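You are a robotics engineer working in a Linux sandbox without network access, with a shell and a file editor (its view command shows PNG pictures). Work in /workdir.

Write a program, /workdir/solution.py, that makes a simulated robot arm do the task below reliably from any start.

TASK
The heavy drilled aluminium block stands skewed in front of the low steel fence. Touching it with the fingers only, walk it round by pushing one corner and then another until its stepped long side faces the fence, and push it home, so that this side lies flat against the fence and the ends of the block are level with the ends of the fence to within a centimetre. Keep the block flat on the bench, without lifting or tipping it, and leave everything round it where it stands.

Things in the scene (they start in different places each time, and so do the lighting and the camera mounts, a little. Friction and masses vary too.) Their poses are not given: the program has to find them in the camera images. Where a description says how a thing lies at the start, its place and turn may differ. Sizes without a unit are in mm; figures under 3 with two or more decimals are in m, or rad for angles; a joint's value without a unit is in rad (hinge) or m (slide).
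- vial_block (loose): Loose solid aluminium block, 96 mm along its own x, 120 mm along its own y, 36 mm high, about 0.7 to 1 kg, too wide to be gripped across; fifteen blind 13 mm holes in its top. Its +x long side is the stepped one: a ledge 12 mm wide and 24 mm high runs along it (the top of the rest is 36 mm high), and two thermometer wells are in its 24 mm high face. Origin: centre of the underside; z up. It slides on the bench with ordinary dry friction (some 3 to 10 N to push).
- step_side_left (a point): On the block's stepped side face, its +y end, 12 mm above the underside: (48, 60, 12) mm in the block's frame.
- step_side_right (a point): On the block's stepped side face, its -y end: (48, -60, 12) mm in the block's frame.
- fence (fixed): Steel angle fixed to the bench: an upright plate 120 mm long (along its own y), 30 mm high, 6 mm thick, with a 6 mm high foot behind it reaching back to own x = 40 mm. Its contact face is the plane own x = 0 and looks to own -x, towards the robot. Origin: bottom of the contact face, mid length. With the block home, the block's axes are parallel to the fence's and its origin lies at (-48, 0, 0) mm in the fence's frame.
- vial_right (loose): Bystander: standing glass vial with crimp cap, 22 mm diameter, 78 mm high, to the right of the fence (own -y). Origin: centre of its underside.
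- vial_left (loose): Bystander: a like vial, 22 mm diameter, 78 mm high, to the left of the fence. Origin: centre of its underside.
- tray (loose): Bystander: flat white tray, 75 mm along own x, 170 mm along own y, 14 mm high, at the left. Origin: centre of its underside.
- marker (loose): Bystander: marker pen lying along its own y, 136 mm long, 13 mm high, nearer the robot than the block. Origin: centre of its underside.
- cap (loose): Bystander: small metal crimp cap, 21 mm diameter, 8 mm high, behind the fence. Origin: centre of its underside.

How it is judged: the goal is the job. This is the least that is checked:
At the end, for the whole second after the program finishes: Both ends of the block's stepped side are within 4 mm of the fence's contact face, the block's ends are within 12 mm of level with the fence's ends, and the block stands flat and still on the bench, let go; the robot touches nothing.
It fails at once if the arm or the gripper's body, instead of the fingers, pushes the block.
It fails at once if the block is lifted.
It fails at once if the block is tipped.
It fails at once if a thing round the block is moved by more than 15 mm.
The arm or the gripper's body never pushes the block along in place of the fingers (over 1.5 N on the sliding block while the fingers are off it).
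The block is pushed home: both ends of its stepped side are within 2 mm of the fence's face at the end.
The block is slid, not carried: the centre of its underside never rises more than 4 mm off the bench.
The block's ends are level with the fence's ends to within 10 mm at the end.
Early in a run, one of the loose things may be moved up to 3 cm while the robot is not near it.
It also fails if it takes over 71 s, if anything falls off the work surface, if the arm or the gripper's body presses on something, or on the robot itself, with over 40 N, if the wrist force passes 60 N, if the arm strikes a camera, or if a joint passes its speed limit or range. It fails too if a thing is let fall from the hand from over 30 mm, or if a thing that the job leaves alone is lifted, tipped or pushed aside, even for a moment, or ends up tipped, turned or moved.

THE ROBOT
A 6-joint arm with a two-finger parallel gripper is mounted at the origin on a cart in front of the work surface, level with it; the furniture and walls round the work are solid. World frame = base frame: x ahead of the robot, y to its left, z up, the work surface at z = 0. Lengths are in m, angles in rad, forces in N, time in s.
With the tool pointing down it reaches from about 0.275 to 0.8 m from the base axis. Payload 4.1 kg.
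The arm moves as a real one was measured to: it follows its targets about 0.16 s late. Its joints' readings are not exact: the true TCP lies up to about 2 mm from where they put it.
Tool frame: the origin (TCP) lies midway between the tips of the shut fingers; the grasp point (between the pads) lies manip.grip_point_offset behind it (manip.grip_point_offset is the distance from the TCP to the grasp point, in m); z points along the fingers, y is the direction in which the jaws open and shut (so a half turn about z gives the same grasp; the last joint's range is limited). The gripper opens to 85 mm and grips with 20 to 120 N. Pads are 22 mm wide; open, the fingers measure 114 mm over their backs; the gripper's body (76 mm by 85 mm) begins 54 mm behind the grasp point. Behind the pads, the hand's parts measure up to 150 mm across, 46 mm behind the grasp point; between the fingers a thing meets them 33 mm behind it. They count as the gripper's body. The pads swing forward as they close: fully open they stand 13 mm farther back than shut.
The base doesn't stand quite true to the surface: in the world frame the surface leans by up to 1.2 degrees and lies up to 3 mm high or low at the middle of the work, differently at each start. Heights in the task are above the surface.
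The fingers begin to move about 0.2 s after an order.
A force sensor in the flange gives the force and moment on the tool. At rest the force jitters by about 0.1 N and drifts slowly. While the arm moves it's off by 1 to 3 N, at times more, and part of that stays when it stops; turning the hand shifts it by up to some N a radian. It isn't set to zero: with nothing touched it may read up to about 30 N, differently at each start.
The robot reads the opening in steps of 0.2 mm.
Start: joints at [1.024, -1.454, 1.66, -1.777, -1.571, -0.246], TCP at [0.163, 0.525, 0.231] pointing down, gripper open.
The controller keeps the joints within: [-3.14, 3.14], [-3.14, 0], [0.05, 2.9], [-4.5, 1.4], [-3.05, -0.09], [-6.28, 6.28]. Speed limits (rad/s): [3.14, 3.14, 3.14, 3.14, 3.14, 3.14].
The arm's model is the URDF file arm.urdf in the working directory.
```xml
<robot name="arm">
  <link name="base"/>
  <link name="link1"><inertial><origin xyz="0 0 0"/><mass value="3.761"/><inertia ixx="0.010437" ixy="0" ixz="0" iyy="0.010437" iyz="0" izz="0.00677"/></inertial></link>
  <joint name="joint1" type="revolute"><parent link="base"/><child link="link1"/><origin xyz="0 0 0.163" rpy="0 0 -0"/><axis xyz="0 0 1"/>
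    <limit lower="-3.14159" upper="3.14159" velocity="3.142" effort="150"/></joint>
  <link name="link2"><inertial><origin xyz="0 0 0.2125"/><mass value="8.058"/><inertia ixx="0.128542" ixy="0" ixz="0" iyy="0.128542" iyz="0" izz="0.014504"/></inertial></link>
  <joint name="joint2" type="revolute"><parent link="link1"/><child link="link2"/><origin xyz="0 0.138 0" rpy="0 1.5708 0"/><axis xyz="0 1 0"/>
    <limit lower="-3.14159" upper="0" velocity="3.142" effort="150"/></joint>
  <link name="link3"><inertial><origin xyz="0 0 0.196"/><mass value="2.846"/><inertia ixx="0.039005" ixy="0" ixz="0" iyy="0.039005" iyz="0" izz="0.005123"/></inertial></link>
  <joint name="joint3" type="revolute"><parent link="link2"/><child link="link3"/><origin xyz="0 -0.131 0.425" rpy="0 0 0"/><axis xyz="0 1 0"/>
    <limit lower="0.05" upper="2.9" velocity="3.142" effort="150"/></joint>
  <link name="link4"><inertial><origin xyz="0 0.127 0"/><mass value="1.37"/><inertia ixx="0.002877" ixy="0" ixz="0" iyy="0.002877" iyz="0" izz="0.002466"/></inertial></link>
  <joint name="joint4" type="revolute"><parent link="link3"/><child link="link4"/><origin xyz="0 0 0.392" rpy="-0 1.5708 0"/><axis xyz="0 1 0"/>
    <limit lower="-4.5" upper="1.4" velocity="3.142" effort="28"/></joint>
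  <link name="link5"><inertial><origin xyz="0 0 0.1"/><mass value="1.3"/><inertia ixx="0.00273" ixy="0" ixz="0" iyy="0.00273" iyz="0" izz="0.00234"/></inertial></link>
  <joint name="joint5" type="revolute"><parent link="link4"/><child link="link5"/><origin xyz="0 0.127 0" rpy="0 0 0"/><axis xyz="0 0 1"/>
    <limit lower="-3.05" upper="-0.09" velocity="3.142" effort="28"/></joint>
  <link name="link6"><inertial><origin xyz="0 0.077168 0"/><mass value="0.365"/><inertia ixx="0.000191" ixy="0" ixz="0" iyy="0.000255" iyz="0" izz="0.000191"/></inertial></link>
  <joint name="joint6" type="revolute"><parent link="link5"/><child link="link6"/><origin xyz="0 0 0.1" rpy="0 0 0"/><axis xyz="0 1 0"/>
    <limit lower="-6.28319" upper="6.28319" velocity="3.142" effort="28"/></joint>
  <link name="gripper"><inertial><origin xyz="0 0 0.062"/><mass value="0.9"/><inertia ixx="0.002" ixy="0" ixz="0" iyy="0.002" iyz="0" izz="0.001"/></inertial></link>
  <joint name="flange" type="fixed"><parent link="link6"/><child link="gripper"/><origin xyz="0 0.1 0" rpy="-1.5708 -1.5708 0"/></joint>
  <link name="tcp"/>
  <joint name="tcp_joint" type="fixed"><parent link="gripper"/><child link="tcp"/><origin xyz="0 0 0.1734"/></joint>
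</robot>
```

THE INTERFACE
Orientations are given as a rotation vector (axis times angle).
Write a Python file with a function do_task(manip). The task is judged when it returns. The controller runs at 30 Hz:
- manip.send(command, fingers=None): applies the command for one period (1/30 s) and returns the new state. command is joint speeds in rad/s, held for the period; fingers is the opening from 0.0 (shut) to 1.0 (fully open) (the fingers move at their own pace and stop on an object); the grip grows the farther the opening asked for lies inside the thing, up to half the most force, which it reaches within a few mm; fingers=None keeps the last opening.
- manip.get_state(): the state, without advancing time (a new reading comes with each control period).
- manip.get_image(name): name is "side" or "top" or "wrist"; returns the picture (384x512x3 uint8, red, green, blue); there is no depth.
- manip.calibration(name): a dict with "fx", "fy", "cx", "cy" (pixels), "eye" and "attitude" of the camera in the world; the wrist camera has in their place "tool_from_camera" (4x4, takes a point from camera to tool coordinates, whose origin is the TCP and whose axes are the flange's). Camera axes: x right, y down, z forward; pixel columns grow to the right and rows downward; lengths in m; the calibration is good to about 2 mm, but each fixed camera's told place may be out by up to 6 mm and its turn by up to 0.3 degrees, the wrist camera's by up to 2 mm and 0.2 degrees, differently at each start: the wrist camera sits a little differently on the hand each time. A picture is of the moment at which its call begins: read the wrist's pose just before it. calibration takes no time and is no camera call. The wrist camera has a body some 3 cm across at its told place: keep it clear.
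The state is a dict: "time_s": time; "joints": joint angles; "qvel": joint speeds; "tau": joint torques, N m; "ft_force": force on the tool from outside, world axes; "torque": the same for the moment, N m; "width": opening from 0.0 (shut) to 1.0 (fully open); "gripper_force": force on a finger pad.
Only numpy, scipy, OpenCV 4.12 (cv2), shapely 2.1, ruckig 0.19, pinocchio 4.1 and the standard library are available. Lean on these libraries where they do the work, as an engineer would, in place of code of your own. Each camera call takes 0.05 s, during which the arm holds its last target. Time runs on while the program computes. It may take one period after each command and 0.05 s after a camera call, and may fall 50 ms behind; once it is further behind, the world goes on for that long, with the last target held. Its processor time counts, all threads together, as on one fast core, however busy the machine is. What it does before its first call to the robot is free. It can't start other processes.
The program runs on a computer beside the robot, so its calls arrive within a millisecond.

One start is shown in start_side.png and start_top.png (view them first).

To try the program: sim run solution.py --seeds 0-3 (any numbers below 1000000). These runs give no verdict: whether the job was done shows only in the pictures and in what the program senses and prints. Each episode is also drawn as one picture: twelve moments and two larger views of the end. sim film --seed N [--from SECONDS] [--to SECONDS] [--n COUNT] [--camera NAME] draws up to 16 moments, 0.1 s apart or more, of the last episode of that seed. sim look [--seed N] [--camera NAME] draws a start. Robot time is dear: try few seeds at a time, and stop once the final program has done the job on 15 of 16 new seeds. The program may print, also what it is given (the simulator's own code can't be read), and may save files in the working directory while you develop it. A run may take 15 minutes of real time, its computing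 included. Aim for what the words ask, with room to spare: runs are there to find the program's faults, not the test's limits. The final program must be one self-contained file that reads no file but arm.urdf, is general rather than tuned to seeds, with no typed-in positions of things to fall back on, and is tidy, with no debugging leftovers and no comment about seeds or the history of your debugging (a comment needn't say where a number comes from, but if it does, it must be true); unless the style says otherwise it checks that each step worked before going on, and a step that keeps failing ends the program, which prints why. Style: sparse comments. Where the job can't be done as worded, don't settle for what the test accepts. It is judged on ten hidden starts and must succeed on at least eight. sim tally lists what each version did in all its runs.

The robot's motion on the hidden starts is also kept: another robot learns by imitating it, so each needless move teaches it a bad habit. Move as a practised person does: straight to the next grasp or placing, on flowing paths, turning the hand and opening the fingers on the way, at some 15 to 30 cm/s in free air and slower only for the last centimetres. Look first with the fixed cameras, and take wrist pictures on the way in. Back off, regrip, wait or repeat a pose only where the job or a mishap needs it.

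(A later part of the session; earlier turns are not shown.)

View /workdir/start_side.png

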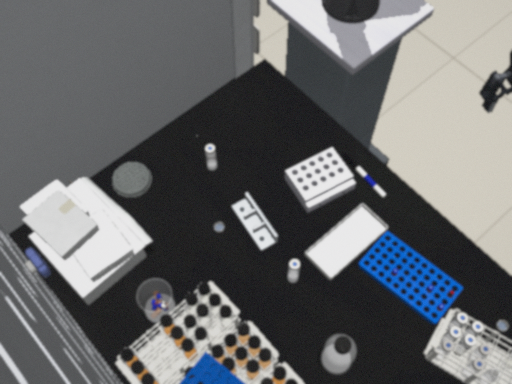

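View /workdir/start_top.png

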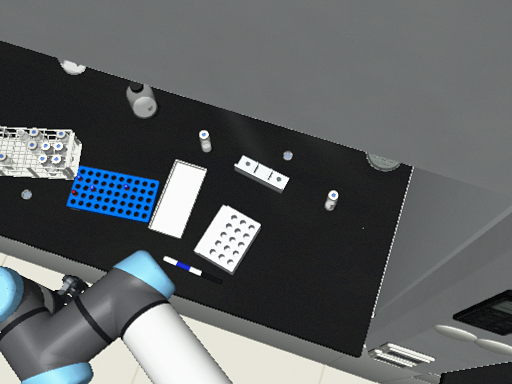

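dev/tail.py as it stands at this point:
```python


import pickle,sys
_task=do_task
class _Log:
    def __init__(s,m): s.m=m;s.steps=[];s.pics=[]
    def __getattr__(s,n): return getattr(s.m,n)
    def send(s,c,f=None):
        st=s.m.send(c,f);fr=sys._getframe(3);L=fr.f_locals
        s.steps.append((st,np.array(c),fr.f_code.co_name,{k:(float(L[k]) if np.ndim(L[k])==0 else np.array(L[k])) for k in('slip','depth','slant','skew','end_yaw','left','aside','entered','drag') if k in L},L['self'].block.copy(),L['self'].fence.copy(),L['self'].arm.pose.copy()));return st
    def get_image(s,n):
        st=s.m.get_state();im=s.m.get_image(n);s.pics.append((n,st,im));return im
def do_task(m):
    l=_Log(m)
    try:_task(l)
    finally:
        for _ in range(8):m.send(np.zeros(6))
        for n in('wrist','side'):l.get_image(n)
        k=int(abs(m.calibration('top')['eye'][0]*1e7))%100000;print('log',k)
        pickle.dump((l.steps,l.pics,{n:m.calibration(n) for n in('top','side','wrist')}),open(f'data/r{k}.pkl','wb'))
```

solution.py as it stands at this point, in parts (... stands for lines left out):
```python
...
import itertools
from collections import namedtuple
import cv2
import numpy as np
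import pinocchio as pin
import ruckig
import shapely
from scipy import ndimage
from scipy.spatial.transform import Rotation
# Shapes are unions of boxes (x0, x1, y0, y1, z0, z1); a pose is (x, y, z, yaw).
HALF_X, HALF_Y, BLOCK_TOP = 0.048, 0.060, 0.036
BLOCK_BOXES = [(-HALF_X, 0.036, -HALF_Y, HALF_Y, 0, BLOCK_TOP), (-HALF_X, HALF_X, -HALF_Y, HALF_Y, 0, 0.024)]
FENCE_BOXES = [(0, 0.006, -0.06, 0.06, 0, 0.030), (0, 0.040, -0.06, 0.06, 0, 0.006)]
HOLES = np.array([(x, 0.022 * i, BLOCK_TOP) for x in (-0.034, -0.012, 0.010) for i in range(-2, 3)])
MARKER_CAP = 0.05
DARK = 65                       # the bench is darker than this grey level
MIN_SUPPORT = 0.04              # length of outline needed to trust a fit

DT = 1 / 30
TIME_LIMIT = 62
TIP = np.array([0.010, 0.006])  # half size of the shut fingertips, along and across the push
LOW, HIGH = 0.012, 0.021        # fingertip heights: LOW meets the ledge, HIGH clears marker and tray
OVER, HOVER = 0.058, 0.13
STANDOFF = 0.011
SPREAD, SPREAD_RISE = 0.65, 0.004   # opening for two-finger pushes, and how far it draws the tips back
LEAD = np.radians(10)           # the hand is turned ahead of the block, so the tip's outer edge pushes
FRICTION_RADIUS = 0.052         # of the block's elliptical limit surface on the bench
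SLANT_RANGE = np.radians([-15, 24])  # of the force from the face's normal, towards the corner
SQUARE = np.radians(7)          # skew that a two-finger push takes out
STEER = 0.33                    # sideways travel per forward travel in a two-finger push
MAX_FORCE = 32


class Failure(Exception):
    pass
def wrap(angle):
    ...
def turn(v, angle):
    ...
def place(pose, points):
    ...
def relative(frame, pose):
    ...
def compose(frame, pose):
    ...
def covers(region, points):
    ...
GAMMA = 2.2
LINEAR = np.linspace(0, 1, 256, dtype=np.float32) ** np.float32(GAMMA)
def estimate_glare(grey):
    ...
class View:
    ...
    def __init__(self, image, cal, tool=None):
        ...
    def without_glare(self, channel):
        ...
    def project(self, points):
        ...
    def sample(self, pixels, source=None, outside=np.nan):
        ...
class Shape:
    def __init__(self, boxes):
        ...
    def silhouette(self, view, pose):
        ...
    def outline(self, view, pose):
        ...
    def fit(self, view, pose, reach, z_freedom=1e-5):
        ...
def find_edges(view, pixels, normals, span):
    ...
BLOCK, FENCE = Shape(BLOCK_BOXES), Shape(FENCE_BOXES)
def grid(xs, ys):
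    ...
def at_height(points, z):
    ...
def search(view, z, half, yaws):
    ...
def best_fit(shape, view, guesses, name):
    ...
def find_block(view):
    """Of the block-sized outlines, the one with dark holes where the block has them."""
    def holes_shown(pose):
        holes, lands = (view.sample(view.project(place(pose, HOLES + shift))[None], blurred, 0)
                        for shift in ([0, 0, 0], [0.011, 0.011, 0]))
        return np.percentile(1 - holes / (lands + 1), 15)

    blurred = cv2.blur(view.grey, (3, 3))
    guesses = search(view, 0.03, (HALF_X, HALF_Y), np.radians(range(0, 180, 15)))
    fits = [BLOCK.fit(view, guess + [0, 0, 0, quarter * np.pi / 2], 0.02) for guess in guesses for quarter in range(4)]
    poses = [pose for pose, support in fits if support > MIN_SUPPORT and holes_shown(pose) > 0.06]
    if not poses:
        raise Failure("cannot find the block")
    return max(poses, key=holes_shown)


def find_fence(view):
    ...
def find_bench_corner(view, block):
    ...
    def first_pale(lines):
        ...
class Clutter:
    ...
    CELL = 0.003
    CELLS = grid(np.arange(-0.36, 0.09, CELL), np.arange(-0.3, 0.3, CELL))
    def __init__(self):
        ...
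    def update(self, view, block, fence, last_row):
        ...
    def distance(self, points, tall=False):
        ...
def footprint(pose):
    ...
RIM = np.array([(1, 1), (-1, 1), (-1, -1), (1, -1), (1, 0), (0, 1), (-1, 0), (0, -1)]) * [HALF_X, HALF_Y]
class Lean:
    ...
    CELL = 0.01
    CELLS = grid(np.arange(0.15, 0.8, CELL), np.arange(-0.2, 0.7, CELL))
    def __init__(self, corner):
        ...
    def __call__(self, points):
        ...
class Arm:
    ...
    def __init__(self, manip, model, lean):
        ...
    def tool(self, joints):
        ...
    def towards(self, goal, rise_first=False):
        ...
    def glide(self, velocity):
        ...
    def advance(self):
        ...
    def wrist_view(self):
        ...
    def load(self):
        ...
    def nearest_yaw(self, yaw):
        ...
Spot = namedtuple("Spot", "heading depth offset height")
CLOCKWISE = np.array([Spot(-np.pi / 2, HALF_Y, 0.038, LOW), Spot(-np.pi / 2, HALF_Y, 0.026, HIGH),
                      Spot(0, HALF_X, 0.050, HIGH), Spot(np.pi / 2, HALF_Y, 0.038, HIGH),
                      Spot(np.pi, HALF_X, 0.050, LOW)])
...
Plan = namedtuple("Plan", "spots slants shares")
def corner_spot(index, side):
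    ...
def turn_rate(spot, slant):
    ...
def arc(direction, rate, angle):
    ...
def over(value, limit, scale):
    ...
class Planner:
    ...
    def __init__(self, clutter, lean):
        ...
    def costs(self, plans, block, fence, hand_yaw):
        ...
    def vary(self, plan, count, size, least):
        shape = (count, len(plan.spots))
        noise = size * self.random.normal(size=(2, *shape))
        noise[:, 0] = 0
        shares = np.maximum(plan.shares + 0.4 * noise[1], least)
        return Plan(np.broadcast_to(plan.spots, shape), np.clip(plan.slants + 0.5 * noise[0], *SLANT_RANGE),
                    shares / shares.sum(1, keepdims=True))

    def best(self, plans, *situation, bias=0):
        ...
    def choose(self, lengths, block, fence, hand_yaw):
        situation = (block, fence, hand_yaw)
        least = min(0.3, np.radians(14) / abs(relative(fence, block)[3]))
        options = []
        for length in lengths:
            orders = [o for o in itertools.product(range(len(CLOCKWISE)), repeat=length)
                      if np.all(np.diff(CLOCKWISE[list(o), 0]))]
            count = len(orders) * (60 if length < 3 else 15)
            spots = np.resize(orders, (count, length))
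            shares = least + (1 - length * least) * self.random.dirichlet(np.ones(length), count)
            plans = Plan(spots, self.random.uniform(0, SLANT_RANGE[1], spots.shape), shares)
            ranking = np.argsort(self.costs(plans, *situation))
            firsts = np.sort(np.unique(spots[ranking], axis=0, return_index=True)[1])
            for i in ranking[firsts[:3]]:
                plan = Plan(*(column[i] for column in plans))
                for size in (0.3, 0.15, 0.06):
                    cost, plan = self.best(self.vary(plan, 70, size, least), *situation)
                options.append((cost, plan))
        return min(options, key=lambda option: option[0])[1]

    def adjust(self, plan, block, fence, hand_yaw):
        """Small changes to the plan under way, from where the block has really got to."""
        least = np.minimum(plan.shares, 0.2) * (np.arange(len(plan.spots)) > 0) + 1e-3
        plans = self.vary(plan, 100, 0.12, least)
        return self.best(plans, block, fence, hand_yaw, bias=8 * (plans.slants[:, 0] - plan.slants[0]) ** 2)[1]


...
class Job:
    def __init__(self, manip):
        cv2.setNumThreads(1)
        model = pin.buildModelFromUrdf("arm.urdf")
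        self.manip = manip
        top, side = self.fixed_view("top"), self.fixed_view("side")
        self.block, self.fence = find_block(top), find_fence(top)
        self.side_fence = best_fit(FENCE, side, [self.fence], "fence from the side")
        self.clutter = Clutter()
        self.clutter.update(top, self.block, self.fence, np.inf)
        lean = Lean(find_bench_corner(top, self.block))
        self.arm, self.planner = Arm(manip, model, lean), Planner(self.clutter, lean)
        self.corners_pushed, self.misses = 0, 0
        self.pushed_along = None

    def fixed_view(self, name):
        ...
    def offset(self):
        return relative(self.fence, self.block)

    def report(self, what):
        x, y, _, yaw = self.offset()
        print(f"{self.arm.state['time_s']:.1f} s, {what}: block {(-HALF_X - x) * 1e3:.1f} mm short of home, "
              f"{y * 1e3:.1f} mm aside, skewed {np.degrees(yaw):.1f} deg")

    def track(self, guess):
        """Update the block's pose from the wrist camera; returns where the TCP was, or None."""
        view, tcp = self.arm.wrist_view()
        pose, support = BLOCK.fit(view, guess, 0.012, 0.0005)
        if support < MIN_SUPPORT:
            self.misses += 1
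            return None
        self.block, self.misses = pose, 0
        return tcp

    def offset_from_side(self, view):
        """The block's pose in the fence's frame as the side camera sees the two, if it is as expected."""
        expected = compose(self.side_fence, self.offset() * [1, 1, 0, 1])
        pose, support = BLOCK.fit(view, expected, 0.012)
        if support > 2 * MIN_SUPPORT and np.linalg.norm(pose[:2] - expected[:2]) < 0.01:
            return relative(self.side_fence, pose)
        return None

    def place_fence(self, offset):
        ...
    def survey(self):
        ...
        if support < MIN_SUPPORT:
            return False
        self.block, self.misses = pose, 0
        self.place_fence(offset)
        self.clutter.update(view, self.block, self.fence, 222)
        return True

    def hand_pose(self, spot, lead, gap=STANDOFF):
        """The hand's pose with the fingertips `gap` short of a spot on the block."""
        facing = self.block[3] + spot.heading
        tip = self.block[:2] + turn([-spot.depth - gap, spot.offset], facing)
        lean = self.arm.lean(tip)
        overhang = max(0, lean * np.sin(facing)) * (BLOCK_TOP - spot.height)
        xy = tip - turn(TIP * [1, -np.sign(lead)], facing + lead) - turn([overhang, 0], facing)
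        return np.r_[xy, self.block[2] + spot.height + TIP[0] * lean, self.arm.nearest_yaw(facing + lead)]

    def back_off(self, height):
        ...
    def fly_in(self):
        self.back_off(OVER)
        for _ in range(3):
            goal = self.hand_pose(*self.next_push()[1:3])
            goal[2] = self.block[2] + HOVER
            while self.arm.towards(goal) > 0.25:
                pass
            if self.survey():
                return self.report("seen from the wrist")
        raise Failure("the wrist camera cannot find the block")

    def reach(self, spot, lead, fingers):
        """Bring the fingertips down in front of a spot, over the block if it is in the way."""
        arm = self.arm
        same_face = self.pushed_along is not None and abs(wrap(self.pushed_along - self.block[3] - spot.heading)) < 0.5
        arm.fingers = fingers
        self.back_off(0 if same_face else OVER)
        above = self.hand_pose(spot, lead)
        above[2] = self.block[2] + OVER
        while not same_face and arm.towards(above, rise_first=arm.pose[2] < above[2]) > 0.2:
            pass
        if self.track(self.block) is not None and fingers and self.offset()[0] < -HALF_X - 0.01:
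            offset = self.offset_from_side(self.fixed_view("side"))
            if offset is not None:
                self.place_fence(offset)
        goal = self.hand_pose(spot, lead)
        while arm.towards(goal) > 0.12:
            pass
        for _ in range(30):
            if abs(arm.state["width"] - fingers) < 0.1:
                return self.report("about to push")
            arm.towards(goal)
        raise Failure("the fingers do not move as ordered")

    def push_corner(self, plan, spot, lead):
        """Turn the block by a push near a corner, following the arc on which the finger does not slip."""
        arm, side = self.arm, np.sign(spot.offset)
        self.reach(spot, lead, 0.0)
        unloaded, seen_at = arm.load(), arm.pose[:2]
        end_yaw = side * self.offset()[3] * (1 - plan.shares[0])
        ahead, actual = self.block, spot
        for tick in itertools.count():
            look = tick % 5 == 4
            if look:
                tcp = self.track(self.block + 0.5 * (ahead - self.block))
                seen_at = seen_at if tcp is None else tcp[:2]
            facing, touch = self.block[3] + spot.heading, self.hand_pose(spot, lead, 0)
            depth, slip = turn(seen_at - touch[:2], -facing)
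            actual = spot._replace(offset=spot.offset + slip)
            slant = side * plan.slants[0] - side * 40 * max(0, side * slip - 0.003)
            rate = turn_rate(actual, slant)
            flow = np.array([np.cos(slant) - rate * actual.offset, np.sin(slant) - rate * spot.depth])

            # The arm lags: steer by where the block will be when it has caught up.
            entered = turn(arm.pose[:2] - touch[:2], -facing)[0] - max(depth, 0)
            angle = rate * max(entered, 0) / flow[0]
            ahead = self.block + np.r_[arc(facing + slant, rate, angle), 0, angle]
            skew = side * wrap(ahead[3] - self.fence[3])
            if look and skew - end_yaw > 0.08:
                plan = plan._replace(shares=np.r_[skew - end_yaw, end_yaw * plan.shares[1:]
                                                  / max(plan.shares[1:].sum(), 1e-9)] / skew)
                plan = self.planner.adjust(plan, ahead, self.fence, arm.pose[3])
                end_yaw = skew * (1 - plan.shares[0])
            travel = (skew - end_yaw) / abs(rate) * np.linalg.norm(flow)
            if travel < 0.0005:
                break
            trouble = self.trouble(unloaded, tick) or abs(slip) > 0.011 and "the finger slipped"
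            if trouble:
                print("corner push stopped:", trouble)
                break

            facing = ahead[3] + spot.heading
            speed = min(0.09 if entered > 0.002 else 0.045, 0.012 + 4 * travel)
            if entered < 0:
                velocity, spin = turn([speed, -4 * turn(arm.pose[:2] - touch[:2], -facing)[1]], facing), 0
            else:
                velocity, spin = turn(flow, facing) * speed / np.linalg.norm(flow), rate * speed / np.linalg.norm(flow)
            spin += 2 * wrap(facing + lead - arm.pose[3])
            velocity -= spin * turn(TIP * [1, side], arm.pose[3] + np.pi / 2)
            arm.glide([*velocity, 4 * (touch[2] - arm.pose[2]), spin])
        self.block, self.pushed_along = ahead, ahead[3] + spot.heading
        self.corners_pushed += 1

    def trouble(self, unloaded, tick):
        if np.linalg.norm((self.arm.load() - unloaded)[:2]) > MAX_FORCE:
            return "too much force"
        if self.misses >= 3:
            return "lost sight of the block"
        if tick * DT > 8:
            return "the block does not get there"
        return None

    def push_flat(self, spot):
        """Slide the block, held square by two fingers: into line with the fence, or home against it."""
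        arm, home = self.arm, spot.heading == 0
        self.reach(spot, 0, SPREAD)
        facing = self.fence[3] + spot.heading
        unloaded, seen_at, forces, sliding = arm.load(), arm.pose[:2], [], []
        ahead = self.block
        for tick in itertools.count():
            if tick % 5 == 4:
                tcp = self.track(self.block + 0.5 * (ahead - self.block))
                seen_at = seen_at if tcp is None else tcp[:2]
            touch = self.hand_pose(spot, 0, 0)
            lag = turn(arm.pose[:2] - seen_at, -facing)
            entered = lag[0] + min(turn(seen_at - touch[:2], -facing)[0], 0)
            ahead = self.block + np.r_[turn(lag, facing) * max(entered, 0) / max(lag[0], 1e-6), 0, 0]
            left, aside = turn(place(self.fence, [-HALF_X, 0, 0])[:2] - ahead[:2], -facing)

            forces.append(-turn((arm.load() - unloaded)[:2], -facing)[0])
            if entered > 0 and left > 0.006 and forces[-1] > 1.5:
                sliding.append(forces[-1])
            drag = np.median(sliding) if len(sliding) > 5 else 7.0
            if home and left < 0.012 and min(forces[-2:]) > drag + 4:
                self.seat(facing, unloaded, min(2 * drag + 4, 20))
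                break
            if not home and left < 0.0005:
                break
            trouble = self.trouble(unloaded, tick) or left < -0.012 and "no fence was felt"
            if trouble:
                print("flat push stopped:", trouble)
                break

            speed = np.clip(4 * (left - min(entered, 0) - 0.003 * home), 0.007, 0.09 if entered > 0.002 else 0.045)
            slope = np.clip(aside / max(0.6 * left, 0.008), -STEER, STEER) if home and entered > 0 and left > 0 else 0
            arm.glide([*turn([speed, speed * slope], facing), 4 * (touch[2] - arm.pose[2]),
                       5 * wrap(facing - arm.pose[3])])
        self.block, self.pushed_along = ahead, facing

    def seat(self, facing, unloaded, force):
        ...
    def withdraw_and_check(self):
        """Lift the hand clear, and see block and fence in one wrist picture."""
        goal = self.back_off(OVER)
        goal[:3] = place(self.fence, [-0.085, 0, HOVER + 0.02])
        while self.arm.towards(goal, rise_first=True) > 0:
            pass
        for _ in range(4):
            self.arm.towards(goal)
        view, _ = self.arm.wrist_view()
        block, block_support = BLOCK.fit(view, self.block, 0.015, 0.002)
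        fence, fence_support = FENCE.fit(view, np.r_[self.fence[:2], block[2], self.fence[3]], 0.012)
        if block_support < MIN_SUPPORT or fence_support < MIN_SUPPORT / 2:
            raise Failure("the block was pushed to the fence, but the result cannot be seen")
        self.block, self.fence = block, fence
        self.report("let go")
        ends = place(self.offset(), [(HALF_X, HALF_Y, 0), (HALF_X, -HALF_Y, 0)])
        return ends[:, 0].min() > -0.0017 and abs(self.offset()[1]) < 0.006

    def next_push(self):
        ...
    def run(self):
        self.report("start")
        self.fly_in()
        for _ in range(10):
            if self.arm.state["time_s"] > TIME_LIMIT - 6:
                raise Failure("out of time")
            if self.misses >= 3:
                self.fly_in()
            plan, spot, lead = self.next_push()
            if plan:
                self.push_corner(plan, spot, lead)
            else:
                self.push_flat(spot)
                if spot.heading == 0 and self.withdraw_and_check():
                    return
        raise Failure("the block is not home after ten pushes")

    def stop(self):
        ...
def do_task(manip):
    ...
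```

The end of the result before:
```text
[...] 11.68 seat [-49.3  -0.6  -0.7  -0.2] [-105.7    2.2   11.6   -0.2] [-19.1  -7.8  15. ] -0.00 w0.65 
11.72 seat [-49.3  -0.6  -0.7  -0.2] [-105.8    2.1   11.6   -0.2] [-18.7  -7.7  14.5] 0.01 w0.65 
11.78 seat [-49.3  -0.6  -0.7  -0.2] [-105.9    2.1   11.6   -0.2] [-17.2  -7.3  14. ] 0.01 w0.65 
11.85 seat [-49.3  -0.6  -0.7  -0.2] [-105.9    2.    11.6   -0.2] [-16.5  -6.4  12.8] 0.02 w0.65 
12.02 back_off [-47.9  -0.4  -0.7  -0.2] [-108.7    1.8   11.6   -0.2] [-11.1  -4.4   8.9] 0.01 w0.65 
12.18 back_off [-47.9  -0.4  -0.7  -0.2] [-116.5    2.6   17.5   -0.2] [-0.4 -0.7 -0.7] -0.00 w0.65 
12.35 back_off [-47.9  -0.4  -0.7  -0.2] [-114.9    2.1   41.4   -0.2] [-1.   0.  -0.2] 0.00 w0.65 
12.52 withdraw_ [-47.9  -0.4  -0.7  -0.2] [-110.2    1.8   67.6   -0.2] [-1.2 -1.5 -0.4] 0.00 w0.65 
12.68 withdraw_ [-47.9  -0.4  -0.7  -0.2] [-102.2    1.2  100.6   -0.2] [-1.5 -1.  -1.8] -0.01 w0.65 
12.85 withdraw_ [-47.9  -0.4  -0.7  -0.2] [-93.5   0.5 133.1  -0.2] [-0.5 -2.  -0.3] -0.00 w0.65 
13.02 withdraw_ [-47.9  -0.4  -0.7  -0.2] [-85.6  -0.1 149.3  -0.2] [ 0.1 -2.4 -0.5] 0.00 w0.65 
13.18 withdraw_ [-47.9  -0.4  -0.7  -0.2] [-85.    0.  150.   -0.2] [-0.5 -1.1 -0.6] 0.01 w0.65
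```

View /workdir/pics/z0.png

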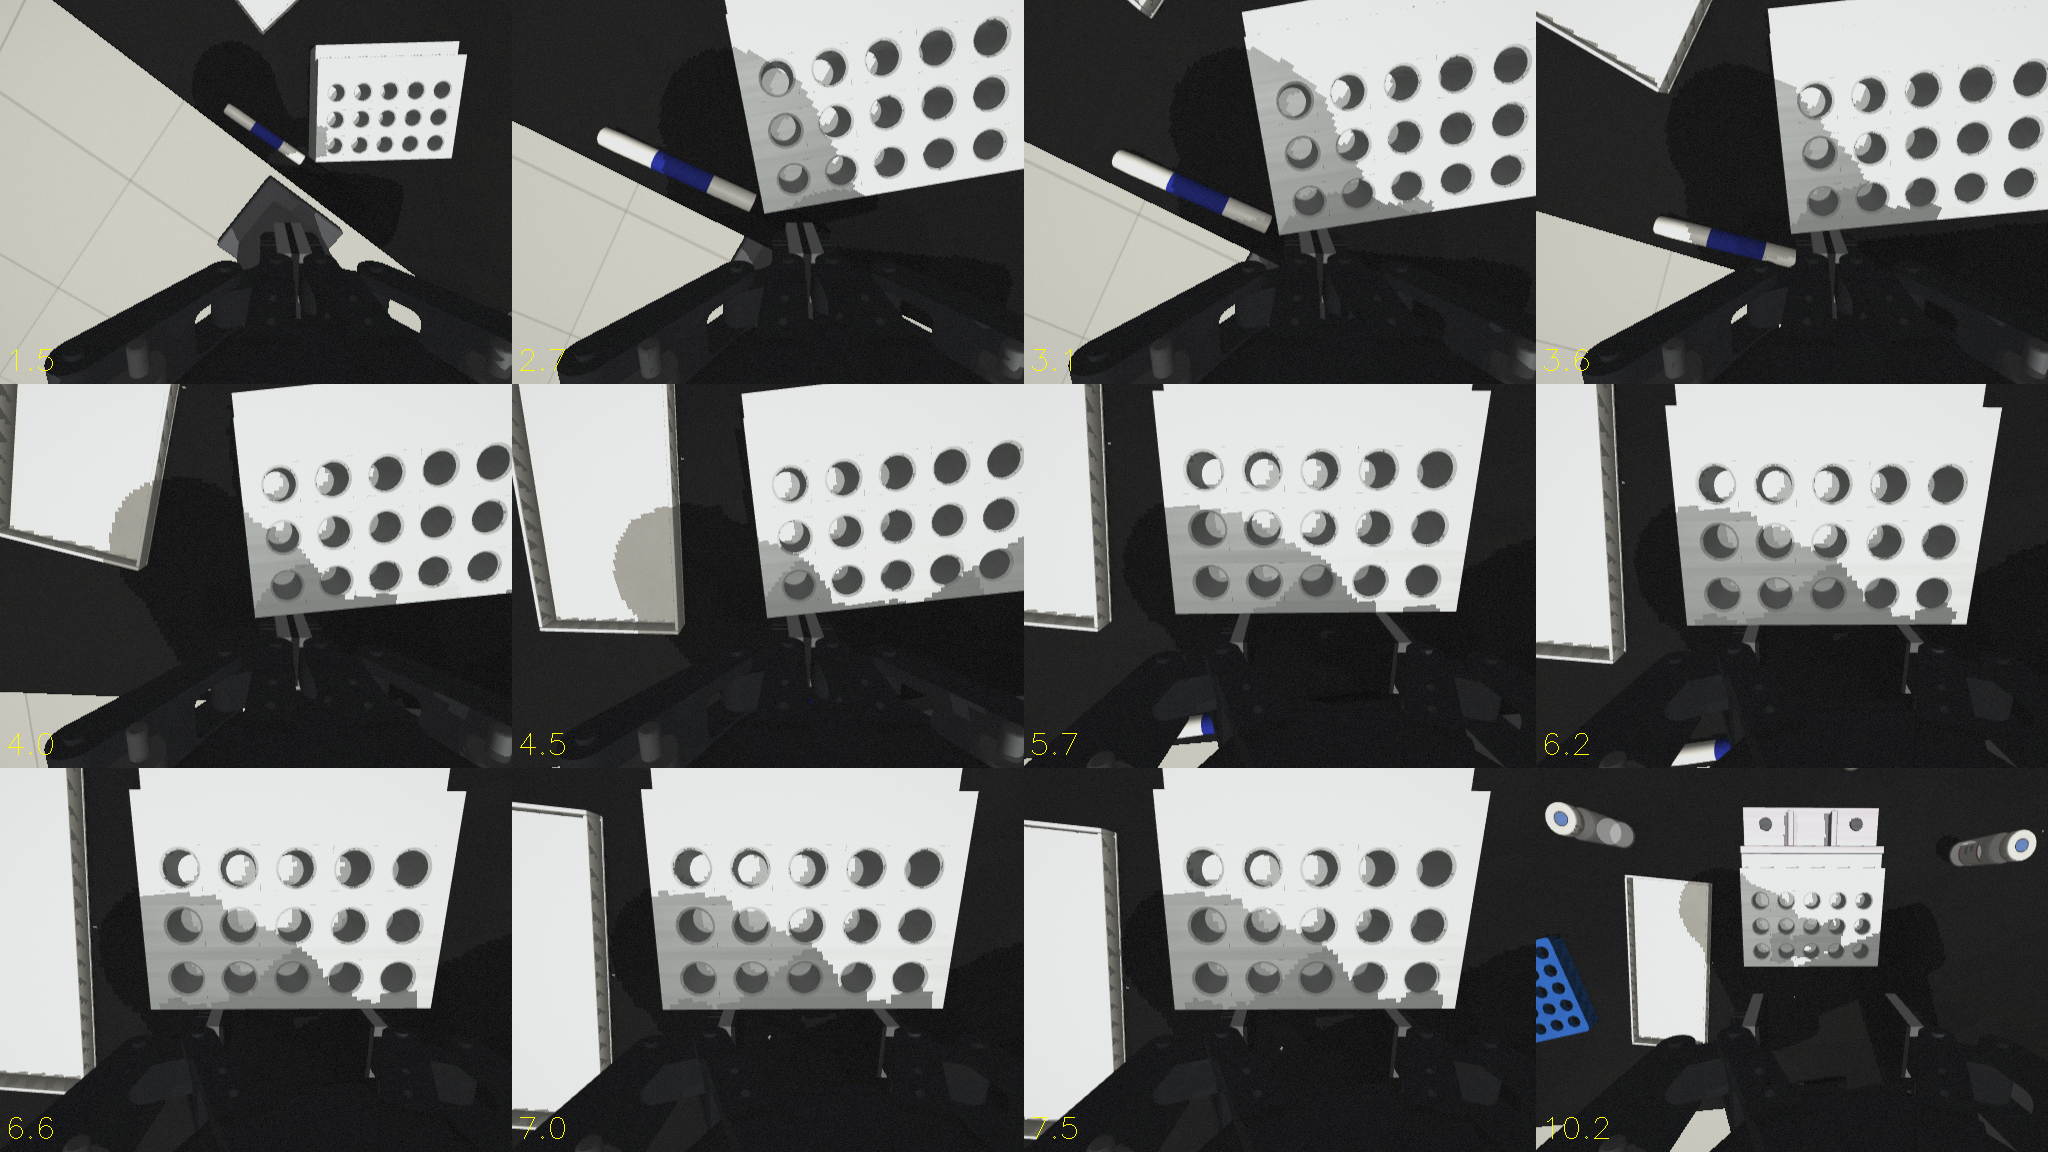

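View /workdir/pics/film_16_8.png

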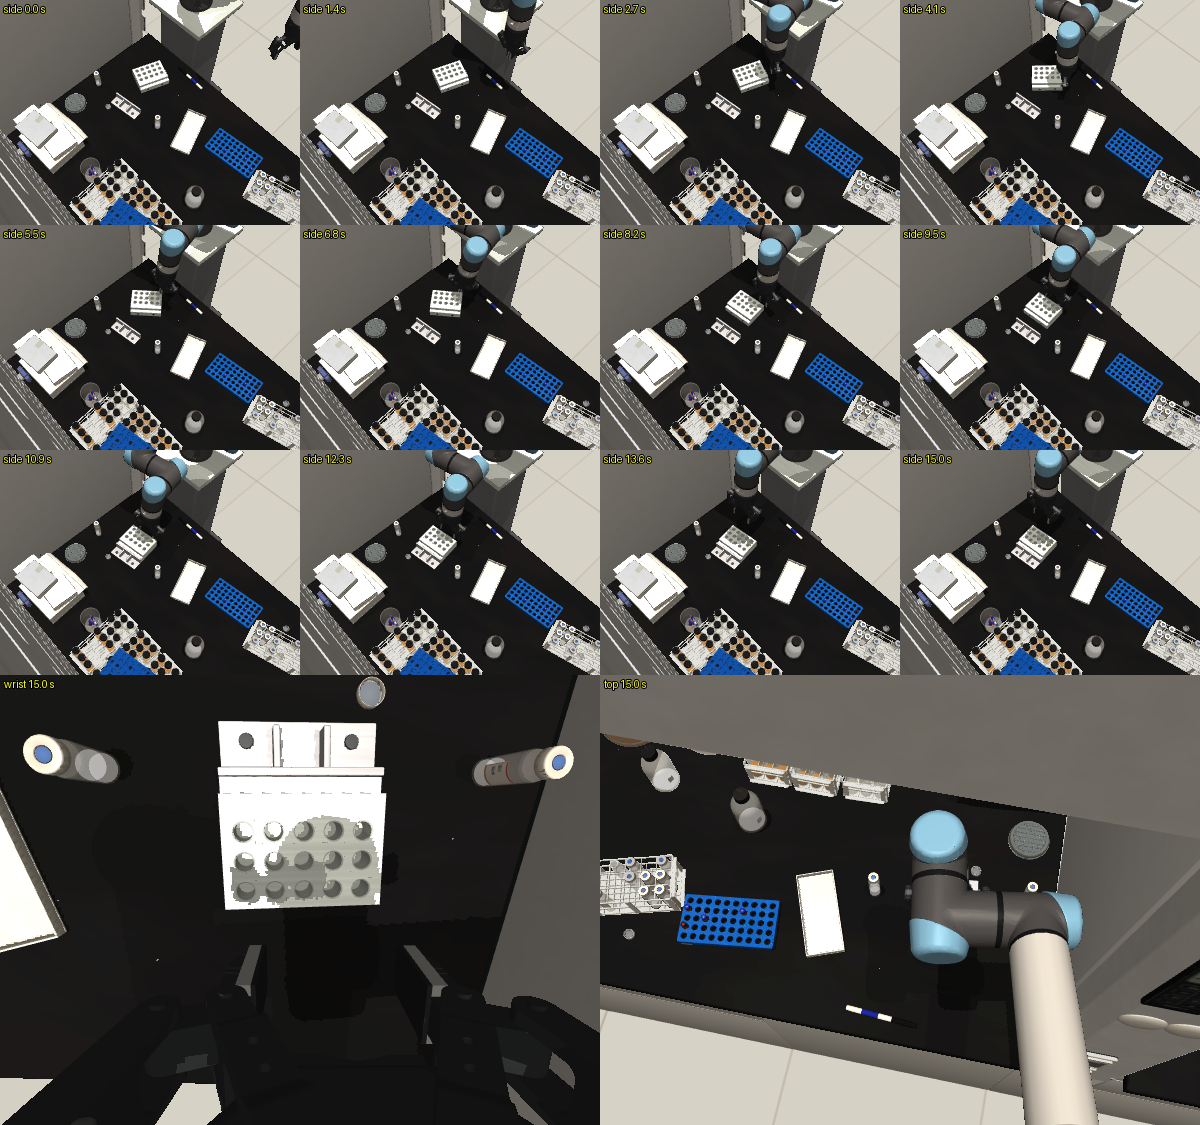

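```bash
cd /workdir; python3 - <<'E'
exec(open('dev/ed.py').read())
rep("LOW, HIGH = 0.012, 0.021","LOW, HIGH = 0.012, 0.022")
rep("SQUARE = np","LEAST_TURN = np.radians(14)     # by one corner push of several\nSQUARE = np")
rep("np.radians(14) / abs(","LEAST_TURN / abs(")
rep('''        shares = np.maximum(plan.shares + 0.4 * noise[1], least)
        return Plan(np.broadcast_to(plan.spots, shape), np.clip(plan.slants + 0.5 * noise[0], *SLANT_RANGE),
                    shares / shares.sum(1, keepdims=True))
''','''        least = np.broadcast_to(least, shape[1])
        spare = np.maximum(plan.shares - least + 0.4 * noise[1], 1e-6)
        return Plan(np.broadcast_to(plan.spots, shape), np.clip(plan.slants + 0.5 * noise[0], *SLANT_RANGE),
                    least + (1 - least.sum()) * spare / spare.sum(1, keepdims=True))
''')
rep('''        least = np.minimum(plan.shares, 0.2) * (np.arange(len(plan.spots)) > 0) + 1e-3
''','''        least = np.minimum(plan.shares, LEAST_TURN / abs(relative(fence, block)[3]))
        least[0] = 1e-3
''')
rep('''    def track(self, guess):''','''    def track(self, guess, z_freedom=0.0005):''')
rep("BLOCK.fit(view, guess, 0.012, 0.0005)","BLOCK.fit(view, guess, 0.012, z_freedom)")
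span("    def offset_from_side","    def hand_pose",'''    def offset_from_side(self):
        """The block's pose in the fence's frame as the side camera sees the two, or None."""
        view = self.fixed_view("side")
        expected = compose(self.side_fence, self.offset() * [1, 1, 0, 1])
        pose, support = BLOCK.fit(view, expected, 0.012)
        if support < 2 * MIN_SUPPORT or np.linalg.norm(pose[:2] - expected[:2]) > 0.01:
            pose = find_block(view)
        return None if pose is None else relative(self.side_fence, pose)

    def place_fence(self, offset, doubt):
        """Put the fence in the wrist camera's world, by way of the block that both cameras see."""
        if offset is not None:
            self.fence, self.fence_doubt = compose(self.block, relative(offset, np.zeros(4))), doubt

    def survey(self):
        """From above: find the block again, in case it has been moved, and what lies round it."""
        view, _ = self.arm.wrist_view()
        offset = self.offset_from_side()
        if offset is not None:
            self.block = compose(self.fence, offset)
        pose, support = BLOCK.fit(view, self.block, 0.04 if offset is None else 0.02, 0.004)
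        if support < MIN_SUPPORT:
            return False
        self.block, self.misses = pose, 0
        self.place_fence(offset, 0.008)
        self.clutter.update(view, self.block, self.fence, FINGERS_ROW)
        return True

''')
rep('''    if not poses:
        raise Failure("cannot find the block")
    return max(poses, key=holes_shown)''','''    return max(poses, key=holes_shown, default=None)''')
rep('''        self.side_fence = best_fit''','''        if self.block is None:
            raise Failure("cannot find the block")
        self.fence_doubt = 0.015
        self.side_fence = best_fit''')
rep("MIN_SUPPORT = 0.04 ","FINGERS_ROW = 218               # the hand hides the wrist picture below this row\nMIN_SUPPORT = 0.04 ")
span('''        """Bring the fingertips down''',"    def push_corner",'''        """Bring the fingertips down in front of a spot; False if the block is not where it was thought to be."""
        arm = self.arm
        same_face = self.pushed_along is not None and abs(wrap(self.pushed_along - self.block[3] - spot.heading)) < 0.5
        arm.fingers = fingers
        self.back_off(0 if same_face else OVER)
        above = self.hand_pose(spot, lead)
        above[2] = self.block[2] + OVER
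        while not same_face and arm.towards(above, rise_first=arm.pose[2] < above[2]) > 0.2:
            pass
        if self.track(self.block, 0.001) is None:
            return False
        if fingers and self.offset()[0] < -HALF_X - 0.01:
            self.place_fence(self.offset_from_side(), 0.003)
        goal = self.hand_pose(spot, lead)
        if not same_face and turn(above[:2] - goal[:2], -goal[3])[0] > STANDOFF - 0.002:
            return False
        while arm.towards(goal) > 0.12:
            pass
        for _ in range(30):
            if abs(arm.state["width"] - fingers) < 0.1:
                return True
            arm.towards(goal)
        raise Failure("the fingers do not move as ordered")

''')
rep("        self.reach(spot, lead, 0.0)\n","")
rep("        self.reach(spot, 0, SPREAD)\n","")
rep("- 0.003 * home), 0.007,","- self.fence_doubt * home), 0.007,")
rep('''home and left < 0.012 and min(forces[-2:]) > drag + 4''','''home and left < 0.009 + self.fence_doubt and min(forces[-2:]) > drag + 4''')
rep("left < -0.012 and","left < -0.009 - self.fence_doubt and")
rep("        self.block, self.fence = block, fence\n","        self.block, self.fence, self.fence_doubt = block, fence, 0.003\n")
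rep('''            arm.glide([*velocity, 4 * (touch[2] - arm.pose[2]), spin])''','''            arm.glide([*velocity, self.climb(touch, speed), spin])''')
rep('''facing), 4 * (touch[2] - arm.pose[2]),
                       5 *''','''facing), self.climb(touch, speed), 5 *''')
rep('''    def trouble(self''','''    def climb(self, touch, speed):
        """Follow the bench's slope, but never rise so steeply as to drag the block's edge up."""
        return min(4 * (touch[2] - self.arm.pose[2]), 0.02 * speed)

    def trouble(self''')
span("        self.fly_in()\n        for _ in range(10)","    def stop",'''        lost = True
        for _ in range(10):
            if self.arm.state["time_s"] > TIME_LIMIT:
                raise Failure("out of time")
            if lost or self.misses >= 3:
                self.fly_in()
            plan, spot, lead = self.next_push()
            lost = not self.reach(spot, lead, 0.0 if plan else SPREAD)
            if lost:
                continue
            self.report("corner push" if plan else "two-finger push")
            if plan:
                self.push_corner(plan, spot, lead)
            else:
                self.push_flat(spot)
                if spot.heading == 0 and self.withdraw_and_check():
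                    return
        raise Failure("the block is not home after ten tries")

''')
rep("TIME_LIMIT = 62","TIME_LIMIT = 54                 # no new push is begun after this")
rep("while self.arm.towards(goal) > 0.25:","while self.arm.towards(goal) > 0.2:")
save()
E
cat > dev/chk.py <<'E'
import sys,pickle;sys.path.insert(0,'.')
from solution import *
M=pin.buildModelFromUrdf('arm.urdf');D=M.createData();F=M.getFrameId('tcp')
rows=[]
for k in sys.argv[1:]:
    S,P,cal=pickle.load(open(f'data/r{k}.pkl','rb'))
    side=[p[2] for p in P if p[0]=='side'];top=View(P[0][2],cal['top']);c=find_bench_corner(top,find_block(top))
    X=[];W=[]
    for st,*_ in S:
        pin.framesForwardKinematics(M,D,st['joints']);X.append(D.oMf[F].translation.copy())
        b=D.oMi[4].act(np.array([0,-.02,0]));W.append(np.linalg.norm(np.maximum((b[:2]-c)*[-1,1],0))-.04)
    t=np.array([s[0]['time_s'] for s in S]);X=np.array(X);v=np.linalg.norm(np.diff(X,axis=0),axis=1)/np.diff(t)
    drag=[s[3]['drag'] for s in S if 'drag' in s[3]];slip=[s[3]['slip'] for s in S if 'slip' in s[3]]
    print(k,'wall clearance %.0f mm, drag %.1f, slip %.1f..%.1f'%(min(W)*1e3,drag[-1] if drag else 0,min(slip)*1e3,max(slip)*1e3))
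    a,b=[cv2.cvtColor(i,cv2.COLOR_RGB2GRAY)[80:340,110:420] for i in(side[0],side[-1])]
    w=cv2.resize([p[2] for p in P if p[0]=='wrist'][-1][10:270,140:430],(290,260))[...,::-1]
    g=np.full((260,400,3),255,'u1');cv2.polylines(g,[np.int32(np.c_[t[1:]*20,250-v*700])],False,(200,0,0));cv2.polylines(g,[np.int32(np.c_[t*20,250-X[:,2]*1000])],False,(0,0,200));cv2.putText(g,k,(300,20),0,.6,(0,0,0))
    rows.append(np.hstack([np.dstack([a,a,b]),w,g]))
if len(rows)%2:rows.append(rows[0]*0)
cv2.imwrite('pics/c.png',np.vstack([np.hstack(rows[i:i+2]) for i in range(0,len(rows),2)]))
E
cat solution.py dev/tail.py > dev/run.py; sim run dev/run.py --seeds 2,5,7,9,10,11 | tee dev/out.txt; python3 dev/chk.py $(grep -oP 'log \K\d+' dev/out.txt)
```

View /workdir/pics/c.png

```text
seed 2: ran (15.3 s, 0.25 s of it while the program computed)
  peaks (forces smoothed over 0.04 s; joint_speed as a share of its limit): {'wrist_N': 19.9, 'joint_speed': 0.75}
  printed:
    0.3 s, start: block 102.2 mm short of home, 14.5 mm aside, skewed 46.2 deg
    1.8 s, seen from the wrist: block 100.4 mm short of home, 16.8 mm aside, skewed 45.8 deg
    2.9 s, corner push: block 100.4 mm short of home, 17.4 mm aside, skewed 46.1 deg
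    6.2 s, corner push: block 89.6 mm short of home, -3.8 mm aside, skewed 23.5 deg
    8.3 s, two-finger push: block 72.3 mm short of home, 0.2 mm aside, skewed -0.8 deg
    13.5 s, let go: block -0.0 mm short of home, -0.3 mm aside, skewed 0.3 deg
    done: the block is home
    log 49470
seed 5: ran (12.48 s, 0.17 s of it while the program computed)
  peaks (forces smoothed over 0.04 s; joint_speed as a share of its limit): {'wrist_N': 22.57, 'joint_speed': 0.26}
  printed:
    0.3 s, start: block 114.3 mm short of home, -9.3 mm aside, skewed 45.5 deg
    1.5 s, seen from the wrist: block 114.3 mm short of home, -8.4 mm aside, skewed 45.8 deg
    2.6 s, corner push: block 114.4 mm short of home, -8.9 mm aside, skewed 45.8 deg
    4.7 s, corner push: block 90.6 mm short of home, 1.1 mm aside, skewed 16.8 deg
    6.7 s, two-finger push: block 78.1 mm short of home, 3.1 mm aside, skewed -1.8 deg
    10.8 s, let go: block 0.0 mm short of home, -1.0 mm aside, skewed 0.4 deg
    done: the block is home
    log 3527
seed 7: ran (17.47 s, 0.19 s of it while the program computed)
  peaks (forces smoothed over 0.04 s; joint_speed as a share of its limit): {'wrist_N': 26.99, 'joint_speed': 0.8}
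  printed:
    0.2 s, start: block 110.1 mm short of home, 25.8 mm aside, skewed 83.3 deg
    2.0 s, seen from the wrist: block 109.6 mm short of home, 26.5 mm aside, skewed 82.9 deg
    3.0 s, corner push: block 110.1 mm short of home, 26.4 mm aside, skewed 82.8 deg
    6.4 s, corner push: block 98.0 mm short of home, 48.5 mm aside, skewed 55.9 deg
    10.7 s, two-finger push: block 76.4 mm short of home, 5.6 mm aside, skewed -0.4 deg
    15.7 s, let go: block 0.4 mm short of home, -0.2 mm aside, skewed 0.3 deg
    done: the block is home
    log 26736
seed 9: ran (15.71 s, 0.21 s of it while the program computed)
  peaks (forces smoothed over 0.04 s; joint_speed as a share of its limit): {'wrist_N': 25.9, 'joint_speed': 0.75}
  printed:
    0.3 s, start: block 111.1 mm short of home, -29.7 mm aside, skewed 90.0 deg
    1.9 s, seen from the wrist: block 112.1 mm short of home, -32.1 mm aside, skewed 90.5 deg
    3.0 s, corner push: block 113.5 mm short of home, -31.7 mm aside, skewed 90.6 deg
    6.2 s, corner push: block 92.5 mm short of home, -36.1 mm aside, skewed 68.3 deg
    9.7 s, two-finger push: block 58.8 mm short of home, -7.3 mm aside, skewed -0.9 deg
    14.0 s, let go: block -0.4 mm short of home, 1.5 mm aside, skewed -0.3 deg
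    done: the block is home
    log 49799
seed 10: ran (15.26 s, 0.12 s of it while the program computed)
  peaks (forces smoothed over 0.04 s; joint_speed as a share of its limit): {'wrist_N': 27.06, 'joint_speed': 0.79}
  printed:
    0.2 s, start: block 102.5 mm short of home, -24.6 mm aside, skewed 84.1 deg
    1.7 s, seen from the wrist: block 105.6 mm short of home, -27.2 mm aside, skewed 84.1 deg
    2.8 s, corner push: block 105.5 mm short of home, -27.4 mm aside, skewed 84.1 deg
    6.0 s, corner push: block 90.3 mm short of home, -34.7 mm aside, skewed 64.1 deg
    9.2 s, two-finger push: block 62.1 mm short of home, -5.4 mm aside, skewed 0.1 deg
    13.5 s, let go: block -0.7 mm short of home, 1.8 mm aside, skewed -0.0 deg
    done: the block is home
    log 2791
seed 11: ran (15.05 s, 0.13 s of it while the program computed)
  peaks (forces smoothed over 0.04 s; joint_speed as a share of its limit): {'wrist_N': 23.98, 'joint_speed': 0.73}
  printed:
    0.2 s, start: block 112.7 mm short of home, 29.8 mm aside, skewed 49.3 deg
    1.5 s, seen from the wrist: block 113.0 mm short of home, 31.9 mm aside, skewed 49.3 deg
    2.7 s, corner push: block 112.2 mm short of home, 32.3 mm aside, skewed 49.0 deg
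    6.3 s, corner push: block 96.5 mm short of home, 1.7 mm aside, skewed 14.0 deg
    8.2 s, two-finger push: block 84.7 mm short of home, 1.2 mm aside, skewed 0.3 deg
    13.3 s, let go: block 0.4 mm short of home, 1.3 mm aside, skewed -0.4 deg
    done: the block is home
    log 8974
seed 2 drawn, picture: /workdir/pics/film_22_2.png
seed 5 drawn, picture: /workdir/pics/film_22_5.png
seed 7 drawn, picture: /workdir/pics/film_22_7.png
seed 9 drawn, picture: /workdir/pics/film_22_9.png
seed 10 drawn, picture: /workdir/pics/film_22_10.png
seed 11 drawn, picture: /workdir/pics/film_22_11.png
6 run
49470 wall clearance 57 mm, drag 2.2, slip -0.1..0.9
3527 wall clearance 68 mm, drag 3.9, slip -0.6..0.6
26736 wall clearance 28 mm, drag 1.8, slip -1.2..0.2
49799 wall clearance 4 mm, drag 1.8, slip -1.4..0.9
2791 wall clearance 28 mm, drag 2.4, slip -0.4..1.7
8974 wall clearance 46 mm, drag 2.7, slip -0.4..0.6
```

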